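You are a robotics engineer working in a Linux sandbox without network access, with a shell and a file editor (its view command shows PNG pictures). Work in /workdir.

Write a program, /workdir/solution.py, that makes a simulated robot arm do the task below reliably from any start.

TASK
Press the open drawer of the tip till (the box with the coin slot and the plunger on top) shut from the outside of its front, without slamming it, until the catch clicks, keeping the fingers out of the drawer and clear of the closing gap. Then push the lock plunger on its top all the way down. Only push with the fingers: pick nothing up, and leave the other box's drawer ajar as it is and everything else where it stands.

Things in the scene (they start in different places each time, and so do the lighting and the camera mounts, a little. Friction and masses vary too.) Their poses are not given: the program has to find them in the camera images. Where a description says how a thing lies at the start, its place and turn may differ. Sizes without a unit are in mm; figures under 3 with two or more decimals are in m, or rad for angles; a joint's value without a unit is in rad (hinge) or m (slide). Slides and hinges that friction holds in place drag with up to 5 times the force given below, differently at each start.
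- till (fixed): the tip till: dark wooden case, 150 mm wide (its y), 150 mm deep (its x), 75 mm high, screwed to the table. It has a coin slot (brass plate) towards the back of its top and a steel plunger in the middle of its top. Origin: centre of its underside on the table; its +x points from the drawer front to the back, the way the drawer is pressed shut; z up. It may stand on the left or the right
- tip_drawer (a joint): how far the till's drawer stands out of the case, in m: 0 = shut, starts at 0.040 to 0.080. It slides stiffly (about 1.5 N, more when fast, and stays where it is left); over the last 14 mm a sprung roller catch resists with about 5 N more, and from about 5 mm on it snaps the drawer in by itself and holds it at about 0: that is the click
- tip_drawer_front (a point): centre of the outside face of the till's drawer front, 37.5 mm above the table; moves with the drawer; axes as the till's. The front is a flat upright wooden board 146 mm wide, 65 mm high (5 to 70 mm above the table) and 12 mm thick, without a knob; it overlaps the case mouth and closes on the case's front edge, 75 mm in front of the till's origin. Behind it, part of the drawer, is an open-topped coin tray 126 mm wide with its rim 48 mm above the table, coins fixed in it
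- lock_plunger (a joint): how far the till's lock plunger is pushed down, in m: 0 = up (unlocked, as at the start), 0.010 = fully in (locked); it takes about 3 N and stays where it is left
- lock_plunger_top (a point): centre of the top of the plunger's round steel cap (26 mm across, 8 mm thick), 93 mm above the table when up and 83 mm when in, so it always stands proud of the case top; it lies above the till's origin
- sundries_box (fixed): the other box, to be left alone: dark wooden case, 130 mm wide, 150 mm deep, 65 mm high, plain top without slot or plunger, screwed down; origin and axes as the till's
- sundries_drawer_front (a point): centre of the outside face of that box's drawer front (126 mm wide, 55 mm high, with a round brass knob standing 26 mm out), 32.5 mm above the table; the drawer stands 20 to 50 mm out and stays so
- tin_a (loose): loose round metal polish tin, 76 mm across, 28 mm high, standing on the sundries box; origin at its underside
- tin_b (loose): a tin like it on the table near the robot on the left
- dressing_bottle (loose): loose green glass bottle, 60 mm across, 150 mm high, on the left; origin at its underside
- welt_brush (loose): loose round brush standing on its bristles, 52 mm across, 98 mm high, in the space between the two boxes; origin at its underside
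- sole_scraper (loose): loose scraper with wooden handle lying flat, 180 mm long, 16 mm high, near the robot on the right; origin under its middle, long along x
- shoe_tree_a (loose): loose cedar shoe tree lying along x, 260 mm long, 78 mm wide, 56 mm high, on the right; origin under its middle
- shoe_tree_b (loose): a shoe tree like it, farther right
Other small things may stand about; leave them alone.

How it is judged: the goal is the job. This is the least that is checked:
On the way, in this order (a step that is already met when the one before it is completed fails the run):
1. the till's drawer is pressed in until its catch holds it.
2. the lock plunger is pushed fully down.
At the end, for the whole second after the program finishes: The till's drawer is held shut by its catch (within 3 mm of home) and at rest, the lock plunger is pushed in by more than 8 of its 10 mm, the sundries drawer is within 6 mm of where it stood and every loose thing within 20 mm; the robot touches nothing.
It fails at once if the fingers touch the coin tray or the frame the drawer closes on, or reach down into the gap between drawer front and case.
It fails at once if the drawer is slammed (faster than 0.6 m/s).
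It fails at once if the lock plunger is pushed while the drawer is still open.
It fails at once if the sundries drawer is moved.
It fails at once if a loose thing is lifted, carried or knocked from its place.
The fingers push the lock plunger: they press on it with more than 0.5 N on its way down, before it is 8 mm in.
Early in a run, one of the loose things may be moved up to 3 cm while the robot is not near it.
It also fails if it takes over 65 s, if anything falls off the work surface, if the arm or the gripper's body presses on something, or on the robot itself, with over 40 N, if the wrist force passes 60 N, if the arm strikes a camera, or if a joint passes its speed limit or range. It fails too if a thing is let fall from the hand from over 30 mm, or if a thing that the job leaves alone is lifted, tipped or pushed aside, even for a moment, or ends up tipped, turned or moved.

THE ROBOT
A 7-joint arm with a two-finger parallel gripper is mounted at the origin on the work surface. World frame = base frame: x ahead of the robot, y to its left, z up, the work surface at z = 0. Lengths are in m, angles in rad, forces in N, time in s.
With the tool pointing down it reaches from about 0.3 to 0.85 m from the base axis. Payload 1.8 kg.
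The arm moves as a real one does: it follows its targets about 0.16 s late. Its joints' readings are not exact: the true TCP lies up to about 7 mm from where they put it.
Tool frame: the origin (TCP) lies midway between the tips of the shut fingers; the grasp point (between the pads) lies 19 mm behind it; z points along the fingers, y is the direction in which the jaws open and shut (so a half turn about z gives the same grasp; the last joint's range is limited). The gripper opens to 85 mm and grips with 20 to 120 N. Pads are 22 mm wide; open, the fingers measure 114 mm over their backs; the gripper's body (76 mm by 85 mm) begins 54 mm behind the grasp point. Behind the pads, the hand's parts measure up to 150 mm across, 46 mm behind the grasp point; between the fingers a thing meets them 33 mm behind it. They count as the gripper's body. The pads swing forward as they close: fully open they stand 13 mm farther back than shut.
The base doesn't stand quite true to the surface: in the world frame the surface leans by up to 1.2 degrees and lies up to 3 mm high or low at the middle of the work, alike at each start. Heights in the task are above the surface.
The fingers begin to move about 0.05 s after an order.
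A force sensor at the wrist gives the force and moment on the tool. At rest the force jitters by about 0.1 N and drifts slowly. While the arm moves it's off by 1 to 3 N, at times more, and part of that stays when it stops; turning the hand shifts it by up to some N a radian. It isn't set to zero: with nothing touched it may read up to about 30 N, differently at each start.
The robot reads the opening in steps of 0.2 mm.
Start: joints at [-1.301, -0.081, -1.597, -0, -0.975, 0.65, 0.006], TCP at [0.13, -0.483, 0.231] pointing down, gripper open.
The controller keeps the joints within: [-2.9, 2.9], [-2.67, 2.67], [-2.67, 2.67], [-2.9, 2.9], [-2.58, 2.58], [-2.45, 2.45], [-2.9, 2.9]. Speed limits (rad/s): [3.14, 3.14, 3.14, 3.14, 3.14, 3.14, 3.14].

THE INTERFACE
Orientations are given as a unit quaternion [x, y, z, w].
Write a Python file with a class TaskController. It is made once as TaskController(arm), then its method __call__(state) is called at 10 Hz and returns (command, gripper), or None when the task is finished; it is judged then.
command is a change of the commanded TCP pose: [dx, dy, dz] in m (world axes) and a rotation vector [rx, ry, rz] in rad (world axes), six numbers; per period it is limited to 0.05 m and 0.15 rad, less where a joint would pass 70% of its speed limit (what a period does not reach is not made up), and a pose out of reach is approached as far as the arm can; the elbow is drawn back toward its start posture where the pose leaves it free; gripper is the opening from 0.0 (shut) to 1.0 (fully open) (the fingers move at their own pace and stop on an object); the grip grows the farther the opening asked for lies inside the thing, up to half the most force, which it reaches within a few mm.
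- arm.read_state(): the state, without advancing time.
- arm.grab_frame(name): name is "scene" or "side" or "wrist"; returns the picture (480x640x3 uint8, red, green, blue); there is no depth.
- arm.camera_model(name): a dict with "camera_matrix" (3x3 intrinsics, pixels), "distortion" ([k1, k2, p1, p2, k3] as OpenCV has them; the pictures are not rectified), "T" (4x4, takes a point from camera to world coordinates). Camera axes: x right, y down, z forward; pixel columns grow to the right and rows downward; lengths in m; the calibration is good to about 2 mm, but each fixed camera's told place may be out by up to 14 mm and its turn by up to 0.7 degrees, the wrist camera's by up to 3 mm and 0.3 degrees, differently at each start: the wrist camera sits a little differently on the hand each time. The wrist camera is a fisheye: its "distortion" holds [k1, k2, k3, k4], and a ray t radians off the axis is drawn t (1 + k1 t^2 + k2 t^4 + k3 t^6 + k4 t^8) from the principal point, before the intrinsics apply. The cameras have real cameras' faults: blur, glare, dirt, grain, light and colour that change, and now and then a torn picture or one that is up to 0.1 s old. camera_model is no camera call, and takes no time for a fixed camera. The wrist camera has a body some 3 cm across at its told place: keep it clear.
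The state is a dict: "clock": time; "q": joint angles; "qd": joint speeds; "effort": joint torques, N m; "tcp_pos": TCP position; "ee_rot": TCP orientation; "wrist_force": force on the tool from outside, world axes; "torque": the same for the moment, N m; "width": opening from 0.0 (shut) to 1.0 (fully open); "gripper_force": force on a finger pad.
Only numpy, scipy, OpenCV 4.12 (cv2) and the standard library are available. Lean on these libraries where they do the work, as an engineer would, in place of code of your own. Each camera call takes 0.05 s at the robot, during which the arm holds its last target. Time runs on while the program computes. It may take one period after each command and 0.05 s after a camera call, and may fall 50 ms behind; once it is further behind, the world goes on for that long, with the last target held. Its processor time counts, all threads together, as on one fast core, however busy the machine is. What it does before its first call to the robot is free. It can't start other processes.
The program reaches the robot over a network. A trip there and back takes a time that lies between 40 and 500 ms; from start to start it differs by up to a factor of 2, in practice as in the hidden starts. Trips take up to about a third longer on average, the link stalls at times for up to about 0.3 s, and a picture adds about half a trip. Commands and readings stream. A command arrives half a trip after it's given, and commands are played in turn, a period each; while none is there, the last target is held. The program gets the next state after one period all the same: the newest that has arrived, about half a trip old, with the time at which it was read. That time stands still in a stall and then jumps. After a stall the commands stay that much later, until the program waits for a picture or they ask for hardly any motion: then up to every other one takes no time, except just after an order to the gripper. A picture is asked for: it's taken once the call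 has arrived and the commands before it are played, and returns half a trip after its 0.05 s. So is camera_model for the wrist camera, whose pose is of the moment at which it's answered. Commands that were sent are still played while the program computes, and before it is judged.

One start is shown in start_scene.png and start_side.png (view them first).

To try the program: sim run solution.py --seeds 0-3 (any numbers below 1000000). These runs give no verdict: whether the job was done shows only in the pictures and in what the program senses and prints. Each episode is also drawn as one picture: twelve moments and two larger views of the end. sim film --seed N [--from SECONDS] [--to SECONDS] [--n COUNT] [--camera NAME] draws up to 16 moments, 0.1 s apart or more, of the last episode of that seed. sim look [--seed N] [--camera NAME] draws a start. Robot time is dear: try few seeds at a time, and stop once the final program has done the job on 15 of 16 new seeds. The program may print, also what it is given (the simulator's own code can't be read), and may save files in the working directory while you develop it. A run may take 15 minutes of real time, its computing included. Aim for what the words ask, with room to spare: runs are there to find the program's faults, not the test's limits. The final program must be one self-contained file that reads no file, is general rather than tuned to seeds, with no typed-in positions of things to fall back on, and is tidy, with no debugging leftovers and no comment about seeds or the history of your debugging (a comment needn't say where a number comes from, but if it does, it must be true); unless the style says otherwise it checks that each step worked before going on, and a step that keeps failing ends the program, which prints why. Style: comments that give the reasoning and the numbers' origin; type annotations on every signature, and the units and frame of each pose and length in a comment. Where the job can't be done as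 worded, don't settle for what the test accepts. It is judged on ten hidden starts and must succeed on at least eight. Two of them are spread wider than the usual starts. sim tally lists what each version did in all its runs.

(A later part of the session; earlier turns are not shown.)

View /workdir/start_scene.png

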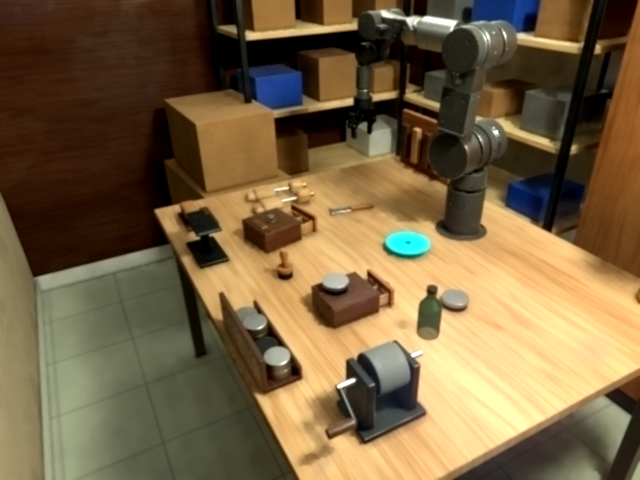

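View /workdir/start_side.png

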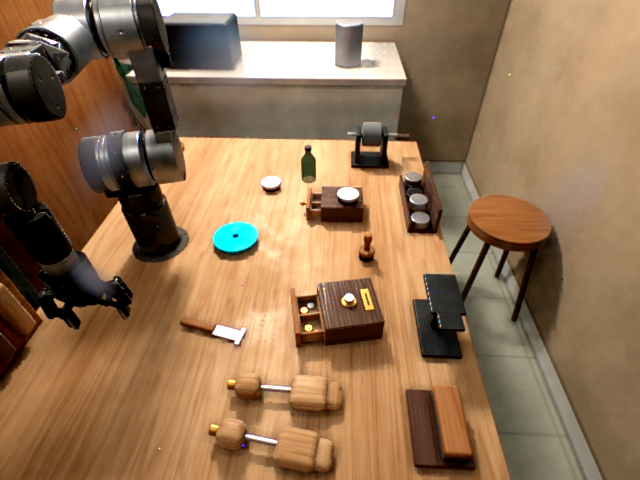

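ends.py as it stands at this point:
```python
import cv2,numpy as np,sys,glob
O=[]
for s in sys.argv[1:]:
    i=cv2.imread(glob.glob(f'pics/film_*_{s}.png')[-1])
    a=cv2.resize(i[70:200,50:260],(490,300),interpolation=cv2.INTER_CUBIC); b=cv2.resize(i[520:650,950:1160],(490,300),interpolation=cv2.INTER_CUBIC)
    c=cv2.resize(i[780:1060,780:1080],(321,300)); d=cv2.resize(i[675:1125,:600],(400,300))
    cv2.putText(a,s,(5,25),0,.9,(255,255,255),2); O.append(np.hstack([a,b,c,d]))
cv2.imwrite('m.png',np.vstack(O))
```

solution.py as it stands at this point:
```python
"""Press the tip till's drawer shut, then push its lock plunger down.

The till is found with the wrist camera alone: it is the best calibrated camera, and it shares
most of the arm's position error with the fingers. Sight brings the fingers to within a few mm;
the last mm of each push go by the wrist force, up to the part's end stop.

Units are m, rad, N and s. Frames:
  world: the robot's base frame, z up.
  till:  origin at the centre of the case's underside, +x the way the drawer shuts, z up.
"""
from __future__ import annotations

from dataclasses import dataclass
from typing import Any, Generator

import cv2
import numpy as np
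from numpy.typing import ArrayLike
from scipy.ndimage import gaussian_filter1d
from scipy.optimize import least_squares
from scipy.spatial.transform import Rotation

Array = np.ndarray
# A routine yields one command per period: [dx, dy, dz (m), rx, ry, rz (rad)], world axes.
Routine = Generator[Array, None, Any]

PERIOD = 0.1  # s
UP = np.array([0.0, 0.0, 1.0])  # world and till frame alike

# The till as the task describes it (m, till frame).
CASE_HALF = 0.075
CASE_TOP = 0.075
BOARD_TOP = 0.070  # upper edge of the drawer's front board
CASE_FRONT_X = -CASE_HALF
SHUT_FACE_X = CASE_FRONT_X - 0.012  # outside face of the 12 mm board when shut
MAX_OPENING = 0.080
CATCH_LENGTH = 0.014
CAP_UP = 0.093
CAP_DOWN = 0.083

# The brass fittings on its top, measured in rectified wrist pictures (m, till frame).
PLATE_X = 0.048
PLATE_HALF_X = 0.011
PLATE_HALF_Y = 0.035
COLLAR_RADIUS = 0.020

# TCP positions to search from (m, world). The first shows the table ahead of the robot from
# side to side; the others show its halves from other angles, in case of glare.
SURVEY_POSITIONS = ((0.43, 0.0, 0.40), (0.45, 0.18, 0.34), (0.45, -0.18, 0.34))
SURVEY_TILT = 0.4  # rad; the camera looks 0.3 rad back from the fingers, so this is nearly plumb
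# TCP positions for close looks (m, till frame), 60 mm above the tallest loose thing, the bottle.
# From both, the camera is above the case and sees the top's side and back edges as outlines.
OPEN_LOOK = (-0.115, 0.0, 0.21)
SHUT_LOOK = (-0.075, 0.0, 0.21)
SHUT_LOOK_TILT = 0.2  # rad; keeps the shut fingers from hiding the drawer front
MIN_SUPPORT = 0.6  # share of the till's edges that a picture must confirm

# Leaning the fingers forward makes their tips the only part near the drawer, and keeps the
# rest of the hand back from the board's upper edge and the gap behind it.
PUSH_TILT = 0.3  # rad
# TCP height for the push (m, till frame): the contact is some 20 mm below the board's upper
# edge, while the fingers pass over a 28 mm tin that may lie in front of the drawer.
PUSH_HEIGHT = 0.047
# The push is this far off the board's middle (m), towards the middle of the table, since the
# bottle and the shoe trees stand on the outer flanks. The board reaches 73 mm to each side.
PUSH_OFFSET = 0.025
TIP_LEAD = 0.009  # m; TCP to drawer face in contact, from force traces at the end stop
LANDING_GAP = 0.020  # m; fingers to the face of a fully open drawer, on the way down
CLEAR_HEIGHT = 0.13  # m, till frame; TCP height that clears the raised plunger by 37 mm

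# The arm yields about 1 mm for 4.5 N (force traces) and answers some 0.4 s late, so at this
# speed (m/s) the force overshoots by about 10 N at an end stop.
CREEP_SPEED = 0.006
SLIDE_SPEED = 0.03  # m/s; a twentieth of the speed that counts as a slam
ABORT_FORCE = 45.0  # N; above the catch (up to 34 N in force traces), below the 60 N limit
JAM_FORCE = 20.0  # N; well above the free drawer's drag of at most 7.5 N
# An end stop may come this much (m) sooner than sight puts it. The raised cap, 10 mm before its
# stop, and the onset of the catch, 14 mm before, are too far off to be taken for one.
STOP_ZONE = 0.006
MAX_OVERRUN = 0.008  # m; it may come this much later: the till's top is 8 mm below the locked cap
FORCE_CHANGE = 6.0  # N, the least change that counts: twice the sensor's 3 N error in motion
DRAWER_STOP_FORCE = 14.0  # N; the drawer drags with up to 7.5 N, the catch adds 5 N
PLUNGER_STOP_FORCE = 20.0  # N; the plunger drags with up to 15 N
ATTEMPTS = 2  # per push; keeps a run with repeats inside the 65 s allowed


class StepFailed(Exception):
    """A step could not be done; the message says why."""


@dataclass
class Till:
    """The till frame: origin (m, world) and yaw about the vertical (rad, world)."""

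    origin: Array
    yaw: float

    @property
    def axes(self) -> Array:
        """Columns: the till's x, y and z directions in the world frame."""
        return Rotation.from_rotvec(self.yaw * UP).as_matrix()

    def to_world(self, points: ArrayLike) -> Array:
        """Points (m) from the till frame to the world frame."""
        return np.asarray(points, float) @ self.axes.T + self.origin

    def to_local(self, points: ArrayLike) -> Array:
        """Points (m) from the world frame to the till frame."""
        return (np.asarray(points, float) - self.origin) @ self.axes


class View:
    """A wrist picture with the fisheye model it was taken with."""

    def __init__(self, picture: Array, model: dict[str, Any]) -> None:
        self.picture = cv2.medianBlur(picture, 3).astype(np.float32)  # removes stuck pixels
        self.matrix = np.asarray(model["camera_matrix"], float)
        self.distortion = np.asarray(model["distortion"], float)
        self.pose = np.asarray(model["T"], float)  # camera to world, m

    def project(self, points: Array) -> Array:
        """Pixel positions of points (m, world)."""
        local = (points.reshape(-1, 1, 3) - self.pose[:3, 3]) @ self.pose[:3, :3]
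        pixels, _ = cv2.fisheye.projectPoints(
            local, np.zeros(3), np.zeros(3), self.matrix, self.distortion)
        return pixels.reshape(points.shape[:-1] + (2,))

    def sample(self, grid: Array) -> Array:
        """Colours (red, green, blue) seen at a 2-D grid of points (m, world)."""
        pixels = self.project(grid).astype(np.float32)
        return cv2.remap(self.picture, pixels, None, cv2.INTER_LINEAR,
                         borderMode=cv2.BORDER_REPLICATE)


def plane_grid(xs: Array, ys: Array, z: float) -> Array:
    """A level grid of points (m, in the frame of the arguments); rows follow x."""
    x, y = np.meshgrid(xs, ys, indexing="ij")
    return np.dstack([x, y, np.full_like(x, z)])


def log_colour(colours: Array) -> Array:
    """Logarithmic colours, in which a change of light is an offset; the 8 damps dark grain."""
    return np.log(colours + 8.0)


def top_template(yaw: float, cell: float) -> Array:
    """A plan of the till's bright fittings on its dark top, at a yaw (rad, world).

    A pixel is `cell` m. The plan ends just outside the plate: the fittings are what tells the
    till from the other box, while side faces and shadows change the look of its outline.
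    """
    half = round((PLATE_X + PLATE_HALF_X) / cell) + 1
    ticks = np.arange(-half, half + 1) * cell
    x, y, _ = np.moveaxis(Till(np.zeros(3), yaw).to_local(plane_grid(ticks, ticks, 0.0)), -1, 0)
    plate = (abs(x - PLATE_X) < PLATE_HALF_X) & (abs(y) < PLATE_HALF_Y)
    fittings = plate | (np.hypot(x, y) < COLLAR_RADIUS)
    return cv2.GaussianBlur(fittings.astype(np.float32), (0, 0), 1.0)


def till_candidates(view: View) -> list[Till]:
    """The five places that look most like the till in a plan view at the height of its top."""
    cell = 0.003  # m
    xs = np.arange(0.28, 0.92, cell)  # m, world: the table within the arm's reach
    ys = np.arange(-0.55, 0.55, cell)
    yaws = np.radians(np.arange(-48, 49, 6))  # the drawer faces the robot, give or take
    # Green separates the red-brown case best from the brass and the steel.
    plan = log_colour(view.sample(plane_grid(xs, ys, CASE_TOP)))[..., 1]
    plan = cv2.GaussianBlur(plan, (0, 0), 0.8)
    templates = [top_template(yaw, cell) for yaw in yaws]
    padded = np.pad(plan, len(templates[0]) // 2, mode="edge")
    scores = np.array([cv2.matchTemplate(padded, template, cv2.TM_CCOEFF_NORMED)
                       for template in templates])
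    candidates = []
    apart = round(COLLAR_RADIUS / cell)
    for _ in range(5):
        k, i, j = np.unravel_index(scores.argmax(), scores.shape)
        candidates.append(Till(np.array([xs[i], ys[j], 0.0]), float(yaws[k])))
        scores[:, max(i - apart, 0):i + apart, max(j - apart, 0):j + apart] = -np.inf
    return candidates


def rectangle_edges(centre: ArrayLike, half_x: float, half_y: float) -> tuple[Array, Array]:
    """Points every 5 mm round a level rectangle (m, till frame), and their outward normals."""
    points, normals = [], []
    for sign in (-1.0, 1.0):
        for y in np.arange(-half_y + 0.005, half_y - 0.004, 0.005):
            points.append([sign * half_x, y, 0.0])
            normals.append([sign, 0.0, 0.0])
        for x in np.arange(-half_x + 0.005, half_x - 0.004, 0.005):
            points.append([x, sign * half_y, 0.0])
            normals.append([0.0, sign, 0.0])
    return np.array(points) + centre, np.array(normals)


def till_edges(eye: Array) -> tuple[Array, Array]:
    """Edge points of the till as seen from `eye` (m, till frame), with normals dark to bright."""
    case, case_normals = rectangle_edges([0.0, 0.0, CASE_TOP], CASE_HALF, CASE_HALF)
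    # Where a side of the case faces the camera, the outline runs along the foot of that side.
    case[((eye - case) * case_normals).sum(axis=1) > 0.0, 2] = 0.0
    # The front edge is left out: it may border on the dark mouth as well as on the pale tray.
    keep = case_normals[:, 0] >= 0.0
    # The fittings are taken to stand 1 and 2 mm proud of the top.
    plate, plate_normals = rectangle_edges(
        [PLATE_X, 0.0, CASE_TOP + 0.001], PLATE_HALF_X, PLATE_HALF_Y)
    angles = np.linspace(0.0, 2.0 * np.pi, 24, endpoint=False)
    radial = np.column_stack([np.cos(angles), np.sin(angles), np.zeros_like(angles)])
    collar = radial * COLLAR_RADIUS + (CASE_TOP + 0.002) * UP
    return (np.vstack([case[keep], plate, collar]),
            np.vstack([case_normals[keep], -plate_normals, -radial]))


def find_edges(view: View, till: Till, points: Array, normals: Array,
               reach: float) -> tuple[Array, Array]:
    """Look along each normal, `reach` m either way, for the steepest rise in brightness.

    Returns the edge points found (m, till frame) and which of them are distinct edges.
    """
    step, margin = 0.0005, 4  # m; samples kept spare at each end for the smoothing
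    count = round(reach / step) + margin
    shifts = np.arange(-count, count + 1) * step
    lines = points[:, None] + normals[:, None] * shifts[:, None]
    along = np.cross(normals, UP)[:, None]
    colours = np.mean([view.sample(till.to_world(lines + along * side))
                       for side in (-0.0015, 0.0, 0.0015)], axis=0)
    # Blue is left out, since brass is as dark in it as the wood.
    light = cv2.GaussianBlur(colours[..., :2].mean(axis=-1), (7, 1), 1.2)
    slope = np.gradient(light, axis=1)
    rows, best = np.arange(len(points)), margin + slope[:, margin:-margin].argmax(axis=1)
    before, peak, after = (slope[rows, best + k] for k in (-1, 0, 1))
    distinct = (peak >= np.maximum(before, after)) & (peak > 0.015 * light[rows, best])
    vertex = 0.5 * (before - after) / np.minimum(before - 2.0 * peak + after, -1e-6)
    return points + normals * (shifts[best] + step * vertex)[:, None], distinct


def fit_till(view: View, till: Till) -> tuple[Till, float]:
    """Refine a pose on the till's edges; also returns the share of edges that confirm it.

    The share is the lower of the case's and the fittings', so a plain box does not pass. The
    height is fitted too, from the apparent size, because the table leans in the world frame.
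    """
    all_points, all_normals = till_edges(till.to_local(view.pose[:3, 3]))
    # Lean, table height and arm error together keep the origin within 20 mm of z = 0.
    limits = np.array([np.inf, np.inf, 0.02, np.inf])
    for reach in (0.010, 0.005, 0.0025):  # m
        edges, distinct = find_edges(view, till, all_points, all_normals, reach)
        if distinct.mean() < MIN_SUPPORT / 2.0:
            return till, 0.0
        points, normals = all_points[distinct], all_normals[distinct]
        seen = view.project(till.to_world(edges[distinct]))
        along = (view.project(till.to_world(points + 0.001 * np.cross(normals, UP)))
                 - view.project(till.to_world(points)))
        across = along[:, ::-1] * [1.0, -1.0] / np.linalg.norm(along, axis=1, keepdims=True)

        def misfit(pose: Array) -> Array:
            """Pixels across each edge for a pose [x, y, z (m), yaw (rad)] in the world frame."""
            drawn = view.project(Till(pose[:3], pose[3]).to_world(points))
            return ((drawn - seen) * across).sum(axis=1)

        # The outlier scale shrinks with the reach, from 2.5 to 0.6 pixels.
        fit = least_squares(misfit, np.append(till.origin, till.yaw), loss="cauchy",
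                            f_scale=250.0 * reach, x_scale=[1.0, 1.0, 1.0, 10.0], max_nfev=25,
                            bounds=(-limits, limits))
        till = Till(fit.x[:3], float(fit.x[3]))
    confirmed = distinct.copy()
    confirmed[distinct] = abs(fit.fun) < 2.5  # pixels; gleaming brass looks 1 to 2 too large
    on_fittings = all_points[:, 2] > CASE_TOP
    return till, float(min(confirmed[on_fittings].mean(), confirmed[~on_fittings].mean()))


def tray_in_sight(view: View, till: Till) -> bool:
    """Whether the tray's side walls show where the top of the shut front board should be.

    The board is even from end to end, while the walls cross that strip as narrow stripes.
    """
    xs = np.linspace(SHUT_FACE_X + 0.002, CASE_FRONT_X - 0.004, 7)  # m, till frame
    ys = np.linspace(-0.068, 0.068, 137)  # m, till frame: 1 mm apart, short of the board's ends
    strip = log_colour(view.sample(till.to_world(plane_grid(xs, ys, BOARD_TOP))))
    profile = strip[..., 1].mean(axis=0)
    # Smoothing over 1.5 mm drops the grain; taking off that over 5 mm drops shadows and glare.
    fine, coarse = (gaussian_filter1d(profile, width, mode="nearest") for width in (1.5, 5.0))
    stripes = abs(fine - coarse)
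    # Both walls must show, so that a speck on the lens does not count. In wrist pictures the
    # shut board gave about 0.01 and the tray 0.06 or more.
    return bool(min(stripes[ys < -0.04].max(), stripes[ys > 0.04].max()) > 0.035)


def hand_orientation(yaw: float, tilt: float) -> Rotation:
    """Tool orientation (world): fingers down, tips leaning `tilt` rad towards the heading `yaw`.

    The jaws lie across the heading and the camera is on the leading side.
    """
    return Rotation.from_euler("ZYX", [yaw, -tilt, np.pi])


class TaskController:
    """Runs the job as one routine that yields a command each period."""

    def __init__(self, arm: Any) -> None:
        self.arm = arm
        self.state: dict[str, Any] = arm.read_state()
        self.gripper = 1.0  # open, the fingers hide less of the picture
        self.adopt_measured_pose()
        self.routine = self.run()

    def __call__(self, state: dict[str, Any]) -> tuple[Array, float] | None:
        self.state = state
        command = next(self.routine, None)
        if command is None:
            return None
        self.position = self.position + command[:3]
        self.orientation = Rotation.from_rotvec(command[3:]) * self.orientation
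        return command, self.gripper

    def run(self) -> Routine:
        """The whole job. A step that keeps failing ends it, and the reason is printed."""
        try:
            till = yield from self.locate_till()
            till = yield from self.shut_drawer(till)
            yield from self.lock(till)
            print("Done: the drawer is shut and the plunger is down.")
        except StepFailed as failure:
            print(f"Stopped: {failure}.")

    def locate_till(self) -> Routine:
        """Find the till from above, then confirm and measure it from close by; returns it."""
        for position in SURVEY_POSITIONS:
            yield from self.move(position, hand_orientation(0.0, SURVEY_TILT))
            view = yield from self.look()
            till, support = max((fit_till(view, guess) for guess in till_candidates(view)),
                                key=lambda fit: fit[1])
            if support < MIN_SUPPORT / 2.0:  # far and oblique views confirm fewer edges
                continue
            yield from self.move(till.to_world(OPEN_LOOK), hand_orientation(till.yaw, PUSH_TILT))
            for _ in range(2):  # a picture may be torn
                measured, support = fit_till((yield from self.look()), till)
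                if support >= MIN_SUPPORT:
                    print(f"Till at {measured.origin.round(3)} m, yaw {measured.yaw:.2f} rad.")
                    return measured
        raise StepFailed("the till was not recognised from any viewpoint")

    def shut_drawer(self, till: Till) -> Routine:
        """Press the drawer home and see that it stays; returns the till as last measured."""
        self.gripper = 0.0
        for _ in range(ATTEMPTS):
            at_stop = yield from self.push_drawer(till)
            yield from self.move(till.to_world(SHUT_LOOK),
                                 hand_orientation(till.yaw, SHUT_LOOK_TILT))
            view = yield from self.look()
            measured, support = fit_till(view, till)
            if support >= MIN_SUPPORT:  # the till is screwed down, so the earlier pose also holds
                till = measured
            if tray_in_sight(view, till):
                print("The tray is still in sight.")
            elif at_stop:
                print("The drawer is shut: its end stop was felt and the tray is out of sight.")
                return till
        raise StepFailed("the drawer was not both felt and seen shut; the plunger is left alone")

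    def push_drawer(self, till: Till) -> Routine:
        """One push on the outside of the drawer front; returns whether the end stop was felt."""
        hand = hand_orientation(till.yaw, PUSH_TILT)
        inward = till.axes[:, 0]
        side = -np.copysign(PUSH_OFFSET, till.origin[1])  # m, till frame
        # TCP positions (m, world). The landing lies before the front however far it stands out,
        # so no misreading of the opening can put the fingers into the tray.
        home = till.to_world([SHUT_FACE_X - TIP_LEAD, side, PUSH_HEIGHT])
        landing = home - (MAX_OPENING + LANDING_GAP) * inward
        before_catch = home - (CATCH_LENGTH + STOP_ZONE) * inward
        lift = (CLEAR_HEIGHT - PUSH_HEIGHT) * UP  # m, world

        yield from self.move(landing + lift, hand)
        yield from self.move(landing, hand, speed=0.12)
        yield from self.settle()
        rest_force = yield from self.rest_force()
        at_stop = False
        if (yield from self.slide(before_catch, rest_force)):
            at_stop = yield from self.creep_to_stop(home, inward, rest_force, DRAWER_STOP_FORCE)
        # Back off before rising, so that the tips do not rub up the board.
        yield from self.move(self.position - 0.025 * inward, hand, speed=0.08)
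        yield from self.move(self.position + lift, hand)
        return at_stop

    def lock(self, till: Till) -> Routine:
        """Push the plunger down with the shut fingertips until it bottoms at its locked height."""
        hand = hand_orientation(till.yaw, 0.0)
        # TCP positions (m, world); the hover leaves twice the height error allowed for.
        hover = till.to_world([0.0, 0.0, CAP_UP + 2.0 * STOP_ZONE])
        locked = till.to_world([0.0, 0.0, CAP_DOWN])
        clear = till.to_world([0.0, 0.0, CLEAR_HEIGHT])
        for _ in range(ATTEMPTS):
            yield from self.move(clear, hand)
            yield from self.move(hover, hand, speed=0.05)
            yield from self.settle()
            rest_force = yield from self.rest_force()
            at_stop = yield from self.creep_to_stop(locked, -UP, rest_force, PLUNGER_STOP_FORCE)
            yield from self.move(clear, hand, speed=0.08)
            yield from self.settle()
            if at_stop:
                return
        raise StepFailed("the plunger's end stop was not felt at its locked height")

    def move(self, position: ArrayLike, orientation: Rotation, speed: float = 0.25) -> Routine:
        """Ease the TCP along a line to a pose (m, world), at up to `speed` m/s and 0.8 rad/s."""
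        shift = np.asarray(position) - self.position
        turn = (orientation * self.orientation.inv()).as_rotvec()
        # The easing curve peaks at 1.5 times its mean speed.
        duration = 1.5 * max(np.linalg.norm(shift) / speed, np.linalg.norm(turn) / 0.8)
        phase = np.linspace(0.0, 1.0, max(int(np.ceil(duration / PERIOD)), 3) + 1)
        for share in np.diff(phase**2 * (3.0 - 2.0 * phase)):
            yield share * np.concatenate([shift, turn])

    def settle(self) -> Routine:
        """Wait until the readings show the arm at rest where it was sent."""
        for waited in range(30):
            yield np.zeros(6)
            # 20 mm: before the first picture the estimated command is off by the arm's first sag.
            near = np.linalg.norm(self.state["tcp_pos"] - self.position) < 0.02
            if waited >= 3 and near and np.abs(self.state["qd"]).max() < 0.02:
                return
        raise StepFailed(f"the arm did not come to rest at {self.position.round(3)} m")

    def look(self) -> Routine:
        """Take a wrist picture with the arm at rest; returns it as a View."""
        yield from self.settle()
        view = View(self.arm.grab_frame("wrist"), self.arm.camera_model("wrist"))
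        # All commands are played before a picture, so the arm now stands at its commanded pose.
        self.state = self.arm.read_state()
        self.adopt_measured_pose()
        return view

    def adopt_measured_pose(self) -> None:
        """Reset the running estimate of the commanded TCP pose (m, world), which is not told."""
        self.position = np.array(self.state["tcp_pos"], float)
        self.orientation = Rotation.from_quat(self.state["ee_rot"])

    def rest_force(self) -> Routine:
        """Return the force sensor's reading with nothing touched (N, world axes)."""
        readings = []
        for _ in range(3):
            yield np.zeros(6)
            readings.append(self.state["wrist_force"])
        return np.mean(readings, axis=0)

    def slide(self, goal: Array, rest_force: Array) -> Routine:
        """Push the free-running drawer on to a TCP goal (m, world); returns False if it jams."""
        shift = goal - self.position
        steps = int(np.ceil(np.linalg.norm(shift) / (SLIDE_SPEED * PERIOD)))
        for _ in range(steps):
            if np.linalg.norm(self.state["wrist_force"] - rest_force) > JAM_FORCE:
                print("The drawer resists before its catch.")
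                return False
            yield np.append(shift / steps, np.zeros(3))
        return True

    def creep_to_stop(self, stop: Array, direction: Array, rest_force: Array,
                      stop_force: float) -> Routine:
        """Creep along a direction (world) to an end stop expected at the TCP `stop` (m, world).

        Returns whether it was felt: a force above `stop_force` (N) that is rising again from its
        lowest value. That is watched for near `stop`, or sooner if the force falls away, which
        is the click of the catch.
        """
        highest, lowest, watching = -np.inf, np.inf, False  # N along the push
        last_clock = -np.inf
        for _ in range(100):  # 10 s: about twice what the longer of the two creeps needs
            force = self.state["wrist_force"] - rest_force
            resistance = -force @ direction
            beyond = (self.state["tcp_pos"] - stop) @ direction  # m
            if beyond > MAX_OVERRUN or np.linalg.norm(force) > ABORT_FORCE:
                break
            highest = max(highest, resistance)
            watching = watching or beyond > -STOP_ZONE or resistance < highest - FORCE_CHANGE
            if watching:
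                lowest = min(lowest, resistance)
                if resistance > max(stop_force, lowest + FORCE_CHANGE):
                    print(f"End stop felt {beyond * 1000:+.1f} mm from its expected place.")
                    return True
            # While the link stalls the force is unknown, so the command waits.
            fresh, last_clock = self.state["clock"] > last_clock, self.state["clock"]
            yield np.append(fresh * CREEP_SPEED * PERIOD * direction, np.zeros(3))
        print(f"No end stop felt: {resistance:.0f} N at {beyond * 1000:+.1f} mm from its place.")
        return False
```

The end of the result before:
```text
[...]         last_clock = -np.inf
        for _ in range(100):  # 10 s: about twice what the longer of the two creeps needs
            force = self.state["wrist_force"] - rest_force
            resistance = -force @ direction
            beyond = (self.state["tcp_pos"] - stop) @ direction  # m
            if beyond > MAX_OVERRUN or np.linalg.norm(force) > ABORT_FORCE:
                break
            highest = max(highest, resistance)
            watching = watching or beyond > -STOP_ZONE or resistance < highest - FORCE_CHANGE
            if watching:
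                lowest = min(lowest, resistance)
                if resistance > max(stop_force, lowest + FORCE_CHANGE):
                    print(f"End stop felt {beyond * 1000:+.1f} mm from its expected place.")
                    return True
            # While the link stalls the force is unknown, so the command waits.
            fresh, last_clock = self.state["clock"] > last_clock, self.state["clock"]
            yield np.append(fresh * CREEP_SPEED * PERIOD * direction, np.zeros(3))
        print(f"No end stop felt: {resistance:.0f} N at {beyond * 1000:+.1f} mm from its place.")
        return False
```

```bash
cd /workdir; python3 - <<'E'
s=open('solution.py').read()
a="# so no misreading of the opening can put the fingers into the tray."
assert a in s
s=s.replace(a,"# so the fingers come down outside the tray without the opening being measured.")
open('solution.py','w').write(s)
E
sim run solution.py --seeds 200-205 | grep -v -e drawn -e printed; python3 ends.py 200 201 202 203 204 205
```

View /workdir/m.png

```text
seed 200: ran (29.55 s, 0.16 s of it while the program computed)
  peaks (forces smoothed over 0.04 s; joint_speed as a share of its limit): {'wrist_N': 29.1, 'joint_speed': 0.28}
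    Till at [ 0.635  0.103 -0.003] m, yaw -0.17 rad.
    End stop felt -0.4 mm from its expected place.
    The drawer is shut: its end stop was felt and the tray is out of sight.
    End stop felt +1.1 mm from its expected place.
    Done: the drawer is shut and the plunger is down.
seed 201: ran (29.39 s, 0.17 s of it while the program computed)
  peaks (forces smoothed over 0.04 s; joint_speed as a share of its limit): {'wrist_N': 27.12, 'joint_speed': 0.29}
    Till at [ 0.649  0.075 -0.004] m, yaw 0.03 rad.
    End stop felt +1.2 mm from its expected place.
    The drawer is shut: its end stop was felt and the tray is out of sight.
    End stop felt +0.9 mm from its expected place.
    Done: the drawer is shut and the plunger is down.
seed 202: ran (29.37 s, 0.15 s of it while the program computed)
  peaks (forces smoothed over 0.04 s; joint_speed as a share of its limit): {'wrist_N': 26.34, 'joint_speed': 0.29}
    Till at [ 0.649  0.111 -0.004] m, yaw 0.08 rad.
    End stop felt +2.7 mm from its expected place.
    The drawer is shut: its end stop was felt and the tray is out of sight.
    End stop felt +0.5 mm from its expected place.
    Done: the drawer is shut and the plunger is down.
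seed 203: ran (29.92 s, 0.12 s of it while the program computed)
  peaks (forces smoothed over 0.04 s; joint_speed as a share of its limit): {'wrist_N': 31.29, 'joint_speed': 0.27}
    Till at [ 0.694  0.172 -0.005] m, yaw -0.15 rad.
    End stop felt +0.5 mm from its expected place.
    The drawer is shut: its end stop was felt and the tray is out of sight.
    End stop felt -0.1 mm from its expected place.
    Done: the drawer is shut and the plunger is down.
seed 204: ran (29.76 s, 0.2 s of it while the program computed)
  peaks (forces smoothed over 0.04 s; joint_speed as a share of its limit): {'wrist_N': 27.19, 'joint_speed': 0.25}
    Till at [ 0.617  0.239 -0.003] m, yaw -0.15 rad.
    End stop felt +0.4 mm from its expected place.
    The drawer is shut: its end stop was felt and the tray is out of sight.
    End stop felt +0.9 mm from its expected place.
    Done: the drawer is shut and the plunger is down.
seed 205: ran (29.51 s, 0.11 s of it while the program computed)
  peaks (forces smoothed over 0.04 s; joint_speed as a share of its limit): {'wrist_N': 29.01, 'joint_speed': 0.26}
    Till at [0.541 0.187 0.002] m, yaw -0.17 rad.
    End stop felt -1.6 mm from its expected place.
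    The drawer is shut: its end stop was felt and the tray is out of sight.
    End stop felt +3.7 mm from its expected place.
    Done: the drawer is shut and the plunger is down.
6 run
```

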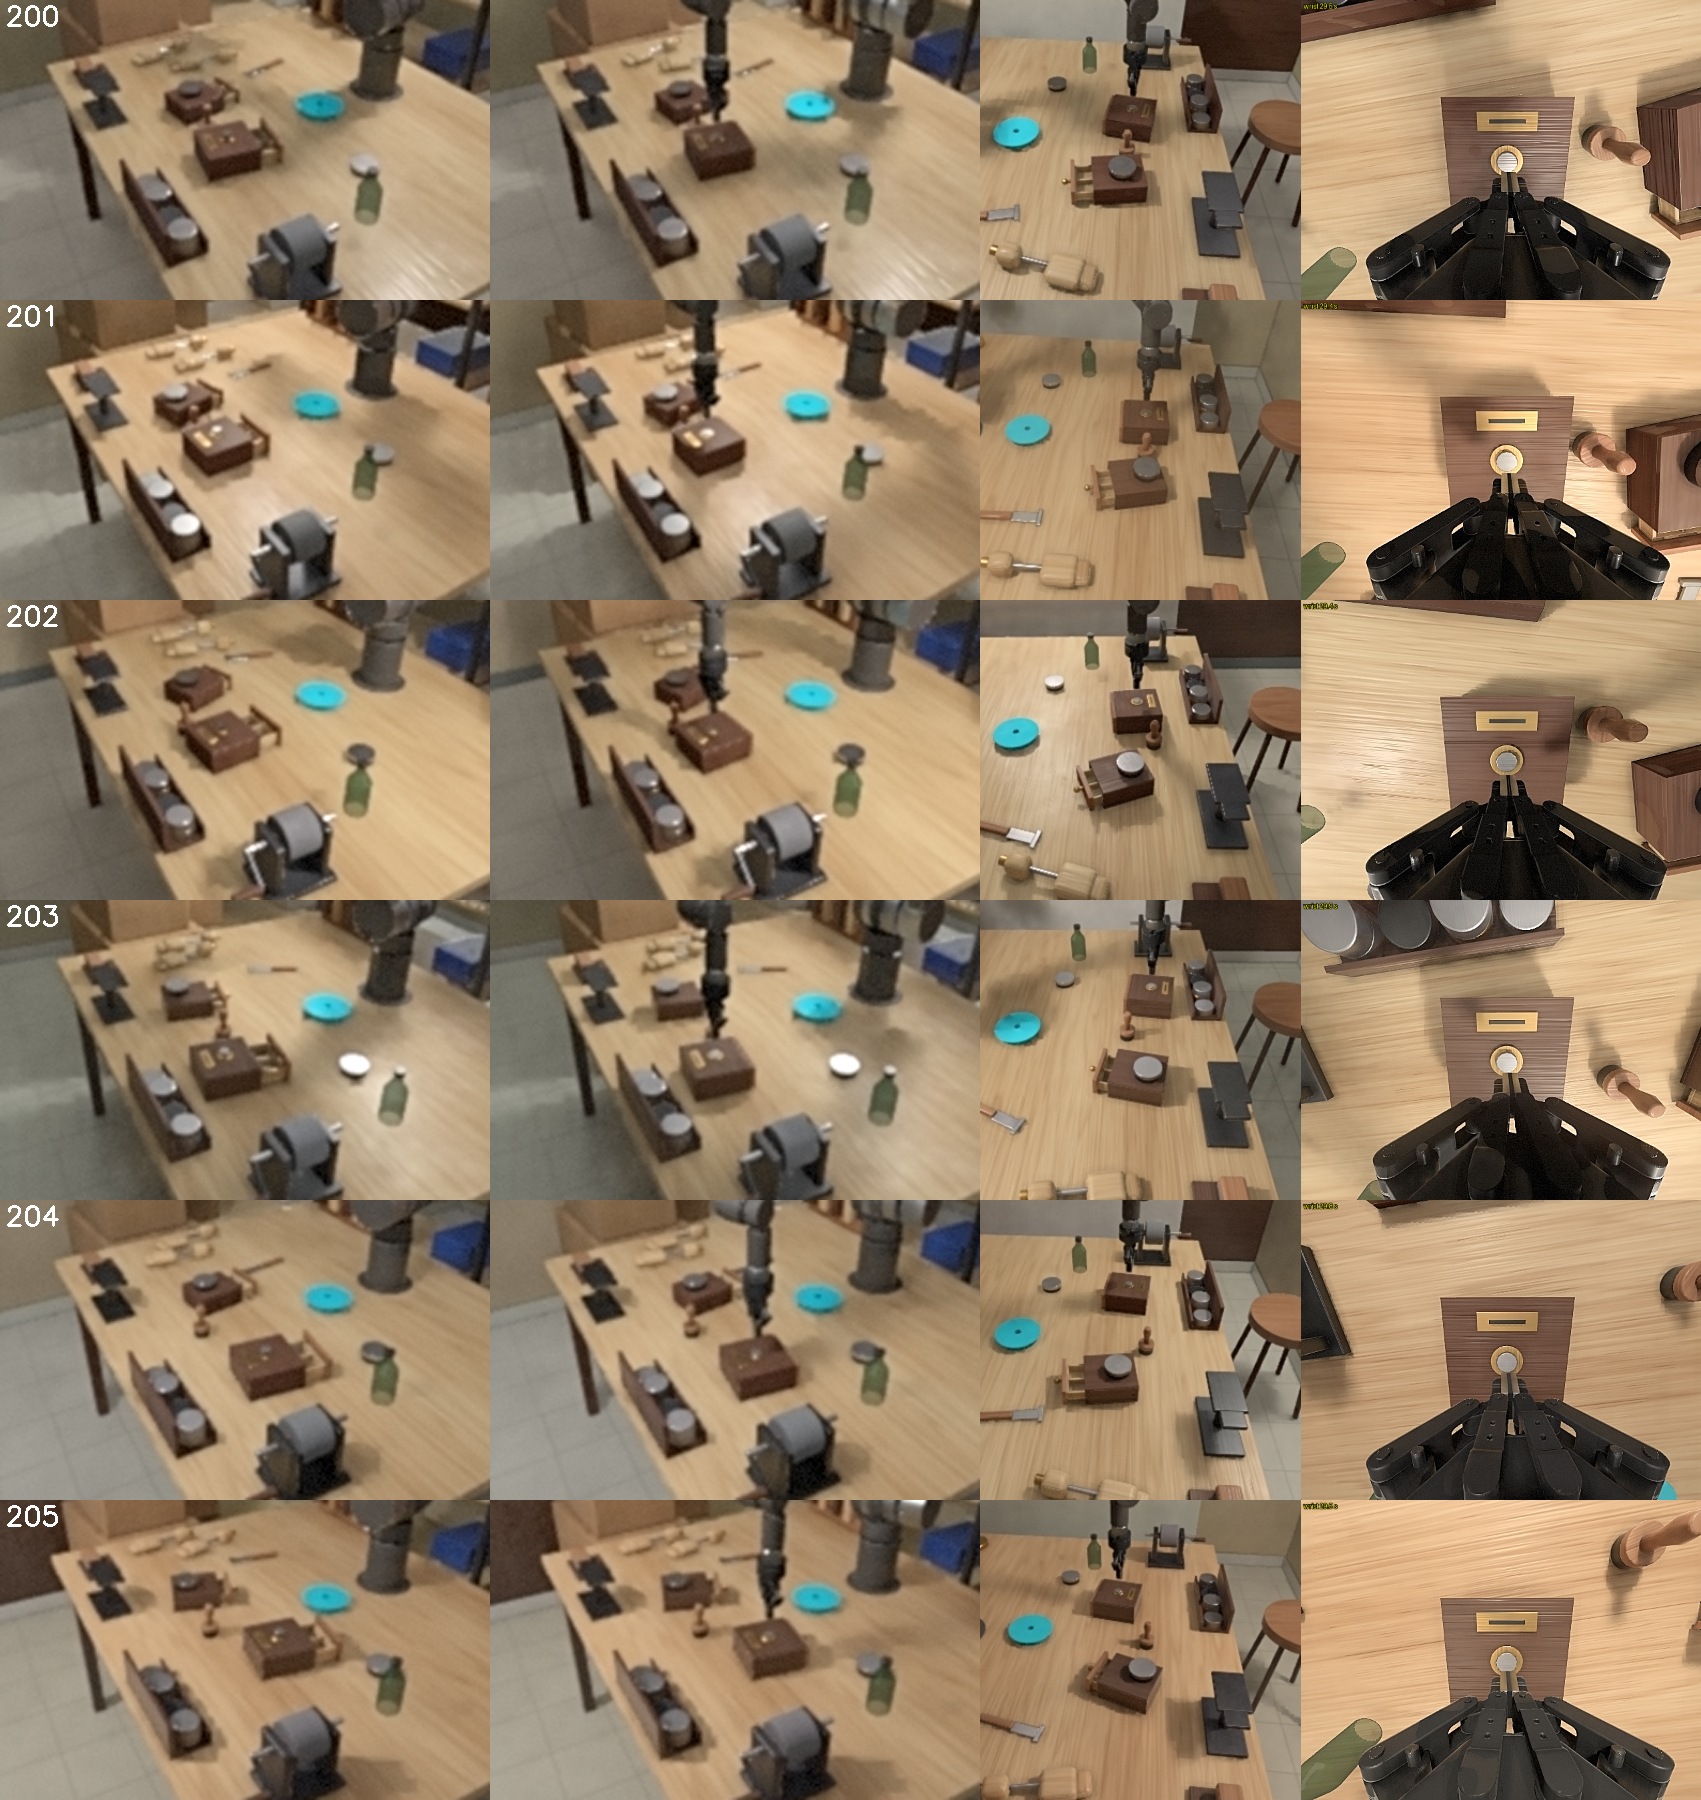

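```bash
cd /workdir; sim run solution.py --seeds 206-210 | grep -v -e drawn -e printed; python3 ends.py 206 207 208 209 210
```

View /workdir/m.png

```text
seed 206: ran (29.24 s, 0.27 s of it while the program computed)
  peaks (forces smoothed over 0.04 s; joint_speed as a share of its limit): {'wrist_N': 24.85, 'joint_speed': 0.27}
    Till at [ 0.667  0.239 -0.003] m, yaw -0.10 rad.
    End stop felt -0.7 mm from its expected place.
    The drawer is shut: its end stop was felt and the tray is out of sight.
    End stop felt +2.0 mm from its expected place.
    Done: the drawer is shut and the plunger is down.
seed 207: ran (30.08 s, 0.22 s of it while the program computed)
  peaks (forces smoothed over 0.04 s; joint_speed as a share of its limit): {'wrist_N': 28.08, 'joint_speed': 0.25}
    Till at [0.572 0.296 0.   ] m, yaw 0.02 rad.
    End stop felt -1.7 mm from its expected place.
    The drawer is shut: its end stop was felt and the tray is out of sight.
    End stop felt +3.2 mm from its expected place.
    Done: the drawer is shut and the plunger is down.
seed 208: ran (30.87 s, 0.26 s of it while the program computed)
  peaks (forces smoothed over 0.04 s; joint_speed as a share of its limit): {'wrist_N': 26.15, 'joint_speed': 0.25}
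    Till at [0.573 0.303 0.002] m, yaw 0.00 rad.
    End stop felt +0.2 mm from its expected place.
    The drawer is shut: its end stop was felt and the tray is out of sight.
    End stop felt +4.9 mm from its expected place.
    Done: the drawer is shut and the plunger is down.
seed 209: ran (30.89 s, 0.19 s of it while the program computed)
  peaks (forces smoothed over 0.04 s; joint_speed as a share of its limit): {'wrist_N': 28.51, 'joint_speed': 0.29}
    Till at [ 0.617 -0.231 -0.002] m, yaw -0.26 rad.
    End stop felt +0.6 mm from its expected place.
    The drawer is shut: its end stop was felt and the tray is out of sight.
    End stop felt +2.6 mm from its expected place.
    Done: the drawer is shut and the plunger is down.
seed 210: ran (30.27 s, 0.12 s of it while the program computed)
  peaks (forces smoothed over 0.04 s; joint_speed as a share of its limit): {'wrist_N': 28.38, 'joint_speed': 0.25}
    Till at [ 0.524 -0.288 -0.003] m, yaw 0.04 rad.
    End stop felt +3.3 mm from its expected place.
    The drawer is shut: its end stop was felt and the tray is out of sight.
    End stop felt +0.6 mm from its expected place.
    Done: the drawer is shut and the plunger is down.
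5 run
```

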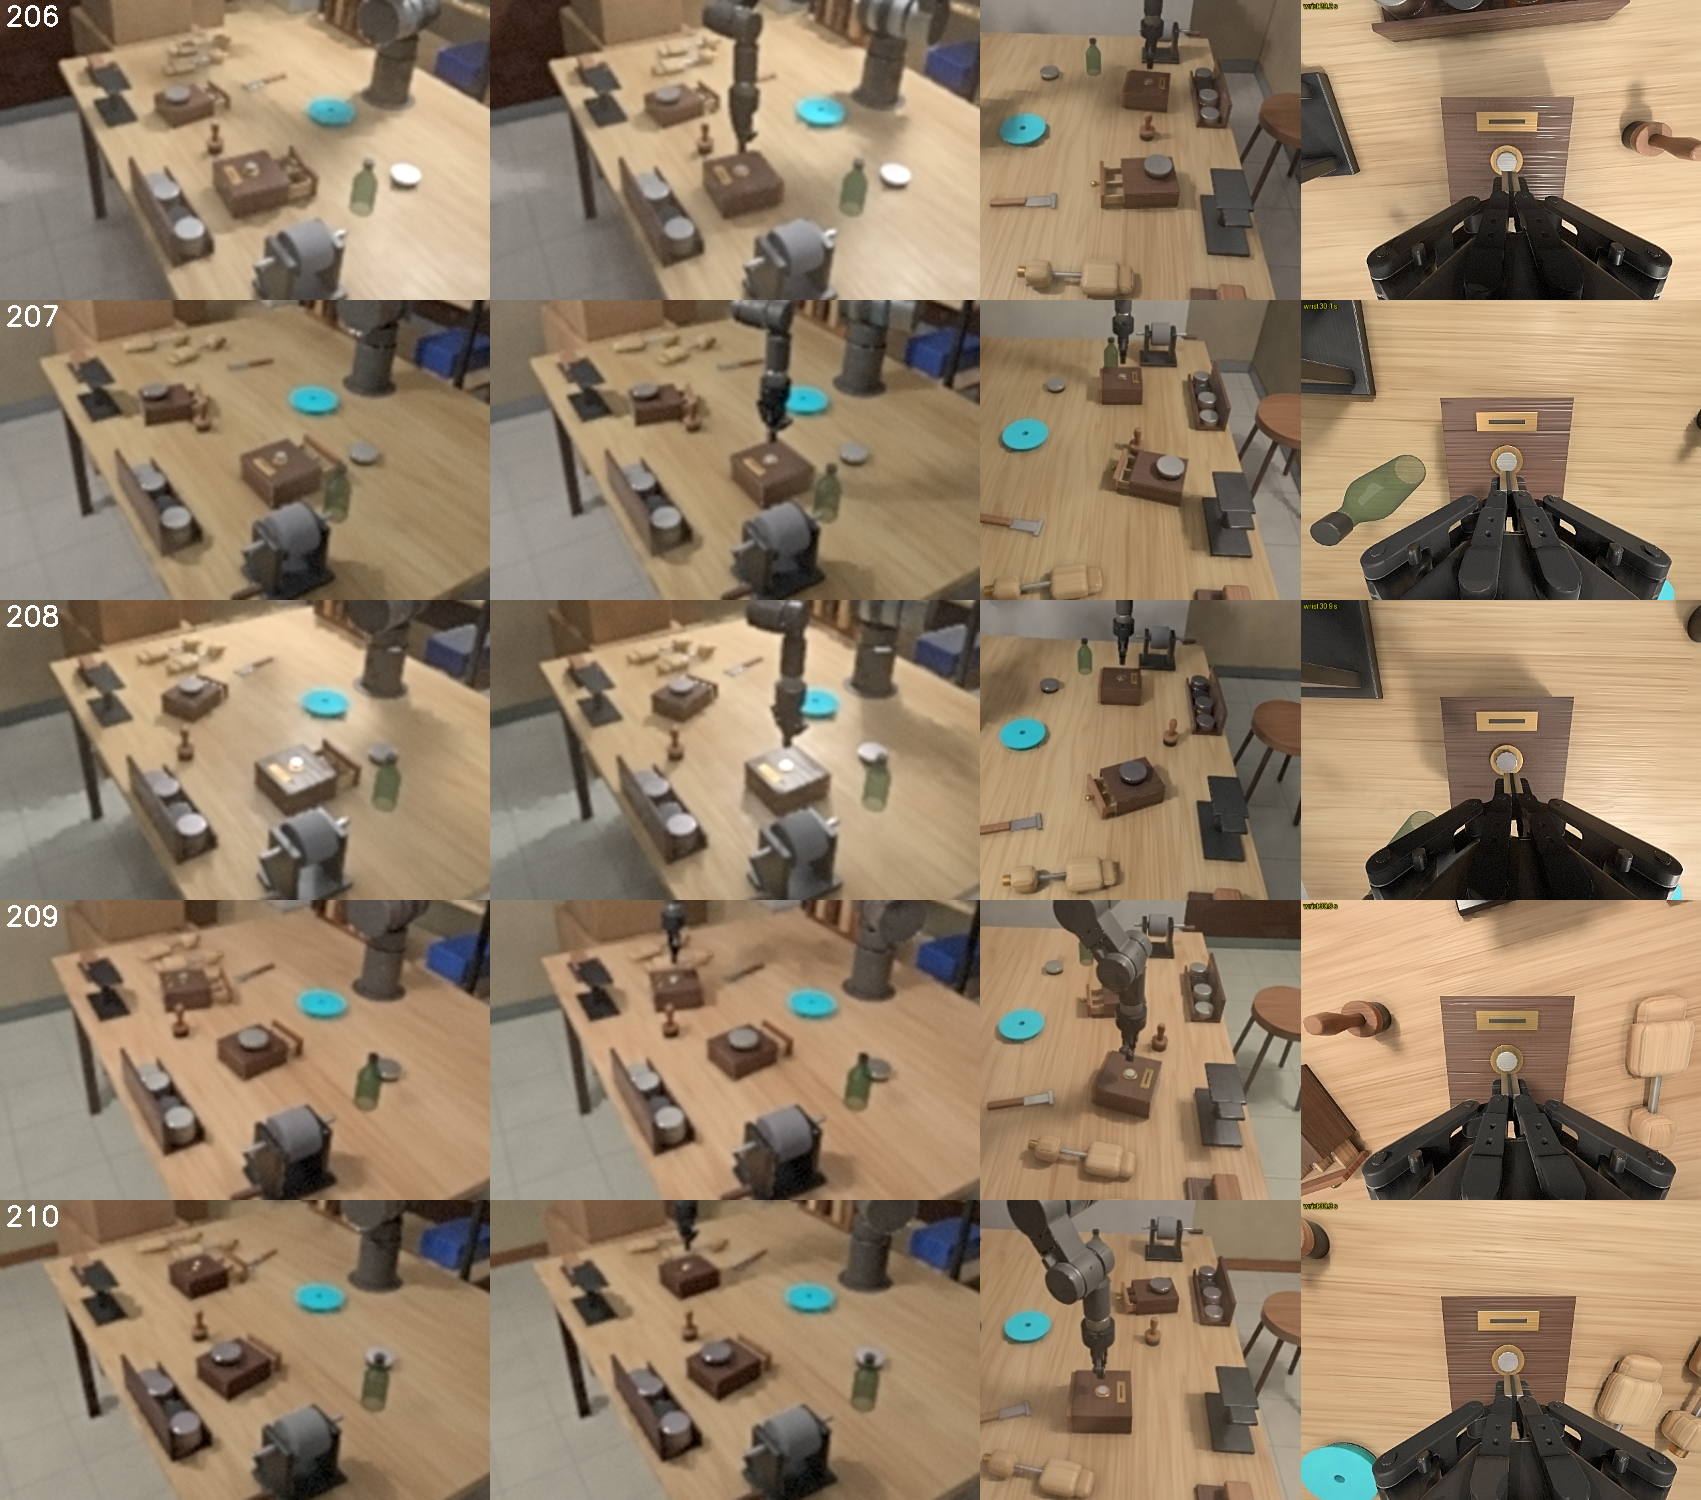

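```bash
cd /workdir; sim run solution.py --seeds 211-215 | grep -v -e drawn -e printed; python3 ends.py 211 212 213 214 215; sim tally
```

View /workdir/m.png

```text
seed 211: ran (30.87 s, 0.12 s of it while the program computed)
  peaks (forces smoothed over 0.04 s; joint_speed as a share of its limit): {'wrist_N': 28.73, 'joint_speed': 0.28}
    Till at [ 0.613  0.261 -0.001] m, yaw 0.05 rad.
    End stop felt -0.0 mm from its expected place.
    The drawer is shut: its end stop was felt and the tray is out of sight.
    End stop felt +2.2 mm from its expected place.
    Done: the drawer is shut and the plunger is down.
seed 212: ran (30.7 s, 0.12 s of it while the program computed)
  peaks (forces smoothed over 0.04 s; joint_speed as a share of its limit): {'wrist_N': 30.61, 'joint_speed': 0.25}
    Till at [ 0.488 -0.244 -0.002] m, yaw 0.13 rad.
    End stop felt +5.0 mm from its expected place.
    The drawer is shut: its end stop was felt and the tray is out of sight.
    End stop felt +0.6 mm from its expected place.
    Done: the drawer is shut and the plunger is down.
seed 213: ran (29.43 s, 0.17 s of it while the program computed)
  peaks (forces smoothed over 0.04 s; joint_speed as a share of its limit): {'wrist_N': 25.7, 'joint_speed': 0.29}
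    Till at [ 0.68  -0.118 -0.004] m, yaw -0.07 rad.
    End stop felt +1.7 mm from its expected place.
    The drawer is shut: its end stop was felt and the tray is out of sight.
    End stop felt +1.2 mm from its expected place.
    Done: the drawer is shut and the plunger is down.
seed 214: ran (29.58 s, 0.16 s of it while the program computed)
  peaks (forces smoothed over 0.04 s; joint_speed as a share of its limit): {'wrist_N': 25.74, 'joint_speed': 0.29}
    Till at [ 0.68   0.188 -0.004] m, yaw 0.18 rad.
    End stop felt +0.7 mm from its expected place.
    The drawer is shut: its end stop was felt and the tray is out of sight.
    End stop felt +0.3 mm from its expected place.
    Done: the drawer is shut and the plunger is down.
seed 215: ran (29.97 s, 0.13 s of it while the program computed)
  peaks (forces smoothed over 0.04 s; joint_speed as a share of its limit): {'wrist_N': 29.7, 'joint_speed': 0.29}
    Till at [ 0.659  0.184 -0.004] m, yaw 0.16 rad.
    End stop felt +0.6 mm from its expected place.
    The drawer is shut: its end stop was felt and the tray is out of sight.
    End stop felt +0.9 mm from its expected place.
    Done: the drawer is shut and the plunger is down.
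5 run
version 1, probe.py: 1 runs, on seeds 4; peak wrist force 1 N, highest fall 0 mm, largest shift of a thing to be left alone 0 mm
version 2, p2.py: 2 runs, on seeds 1-2; peak wrist force 25 N, highest fall 0 mm, largest shift of a thing to be left alone 0 mm
version 3, dev.py: 4 runs, on seeds 4,27-29; peak wrist force 28 N, highest fall 0 mm, largest shift of a thing to be left alone 0 mm
version 4, solution.py: 10 runs, on seeds 100-109; peak wrist force 34 N, highest fall 0 mm, largest shift of a thing to be left alone 0 mm
version 5, dev.py: 2 runs, on seeds 105,109; peak wrist force 34 N, highest fall 0 mm, largest shift of a thing to be left alone 0 mm
version 6, solution.py as it stands: 16 runs, on seeds 200-215; peak wrist force 31 N, highest fall 0 mm, largest shift of a thing to be left alone 0 mm
```

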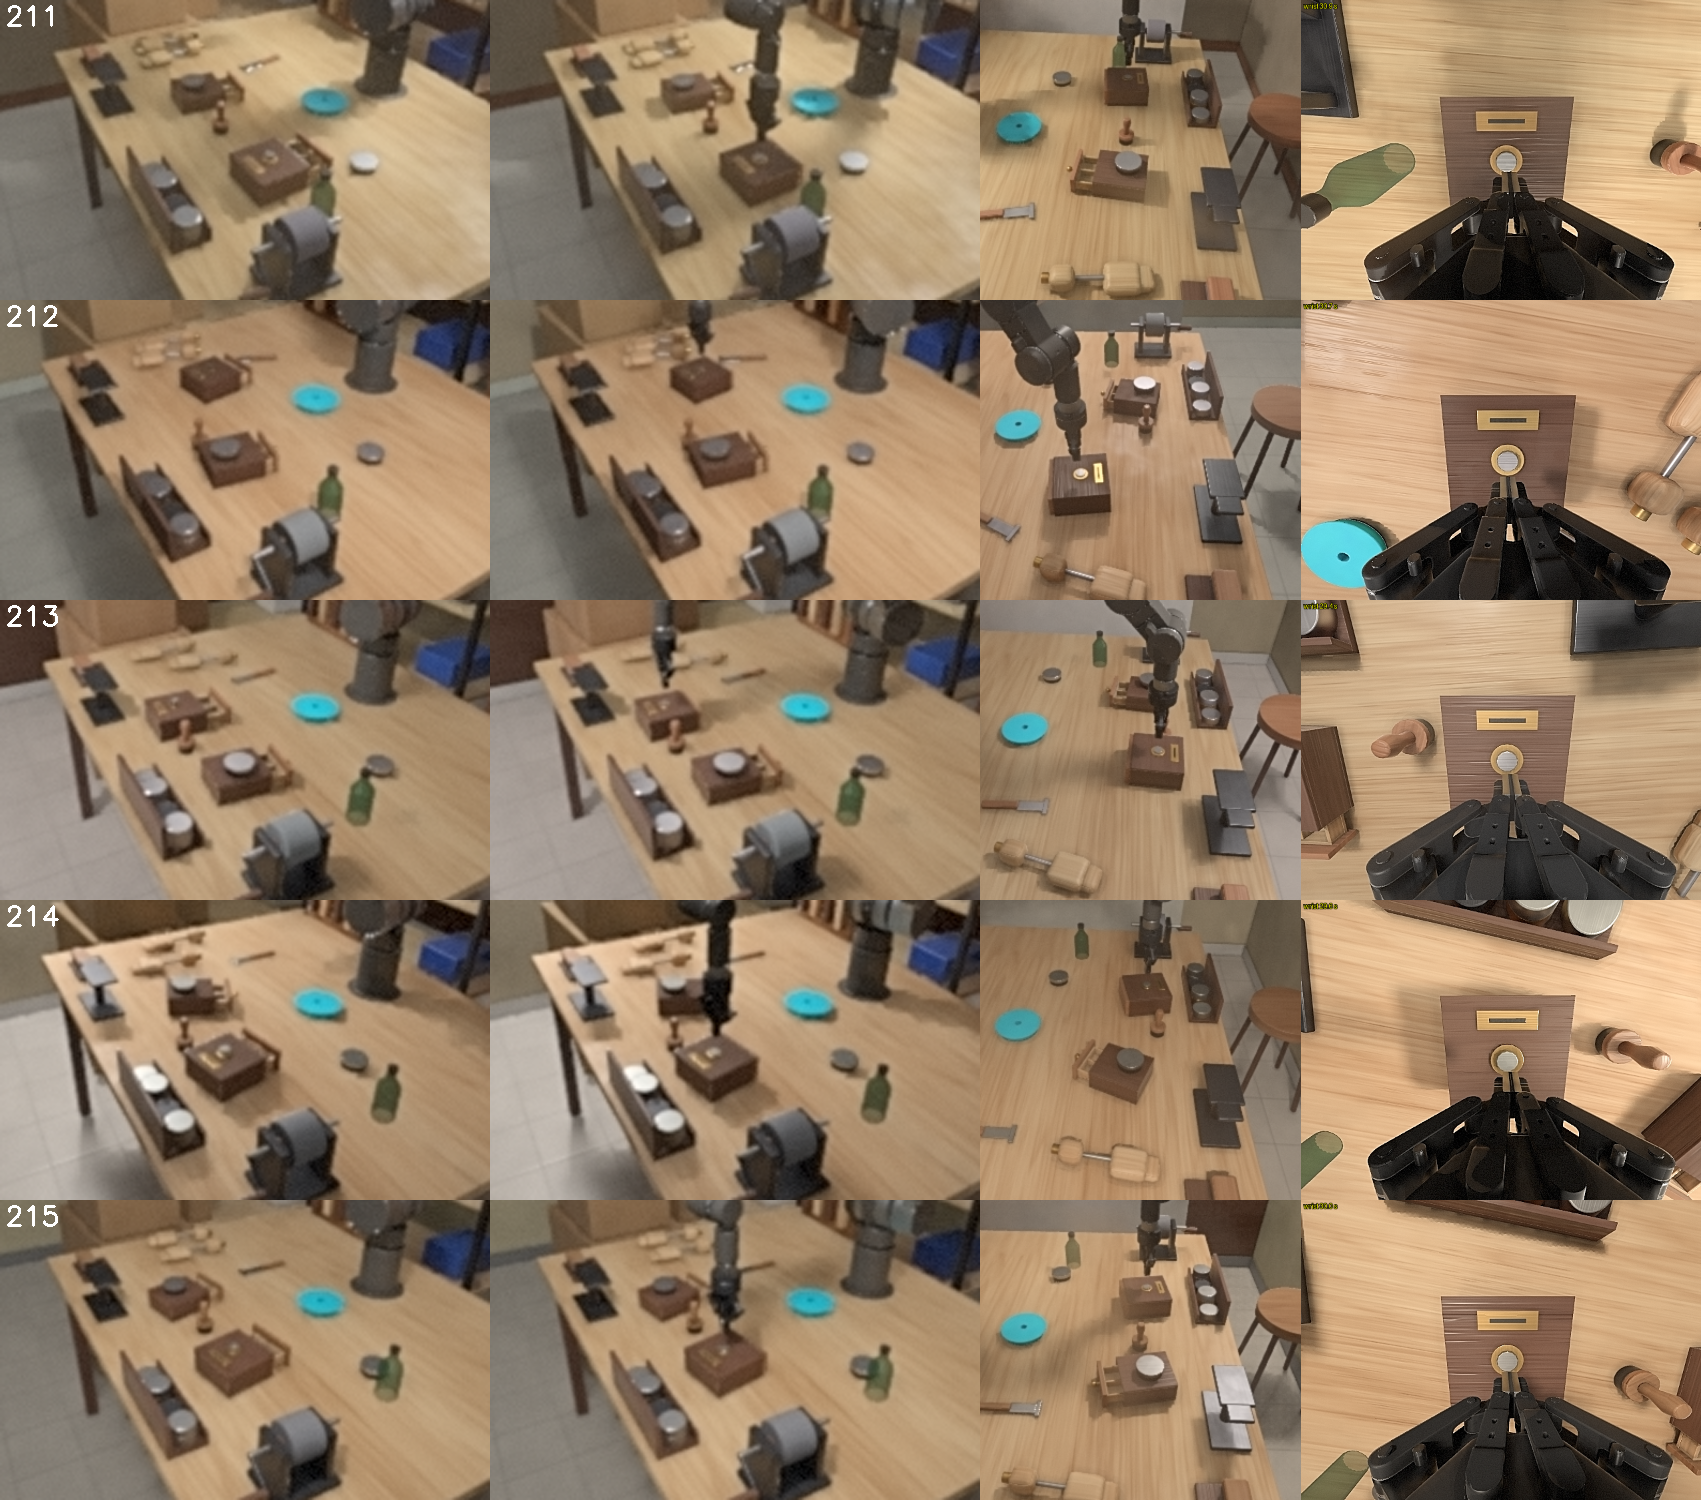

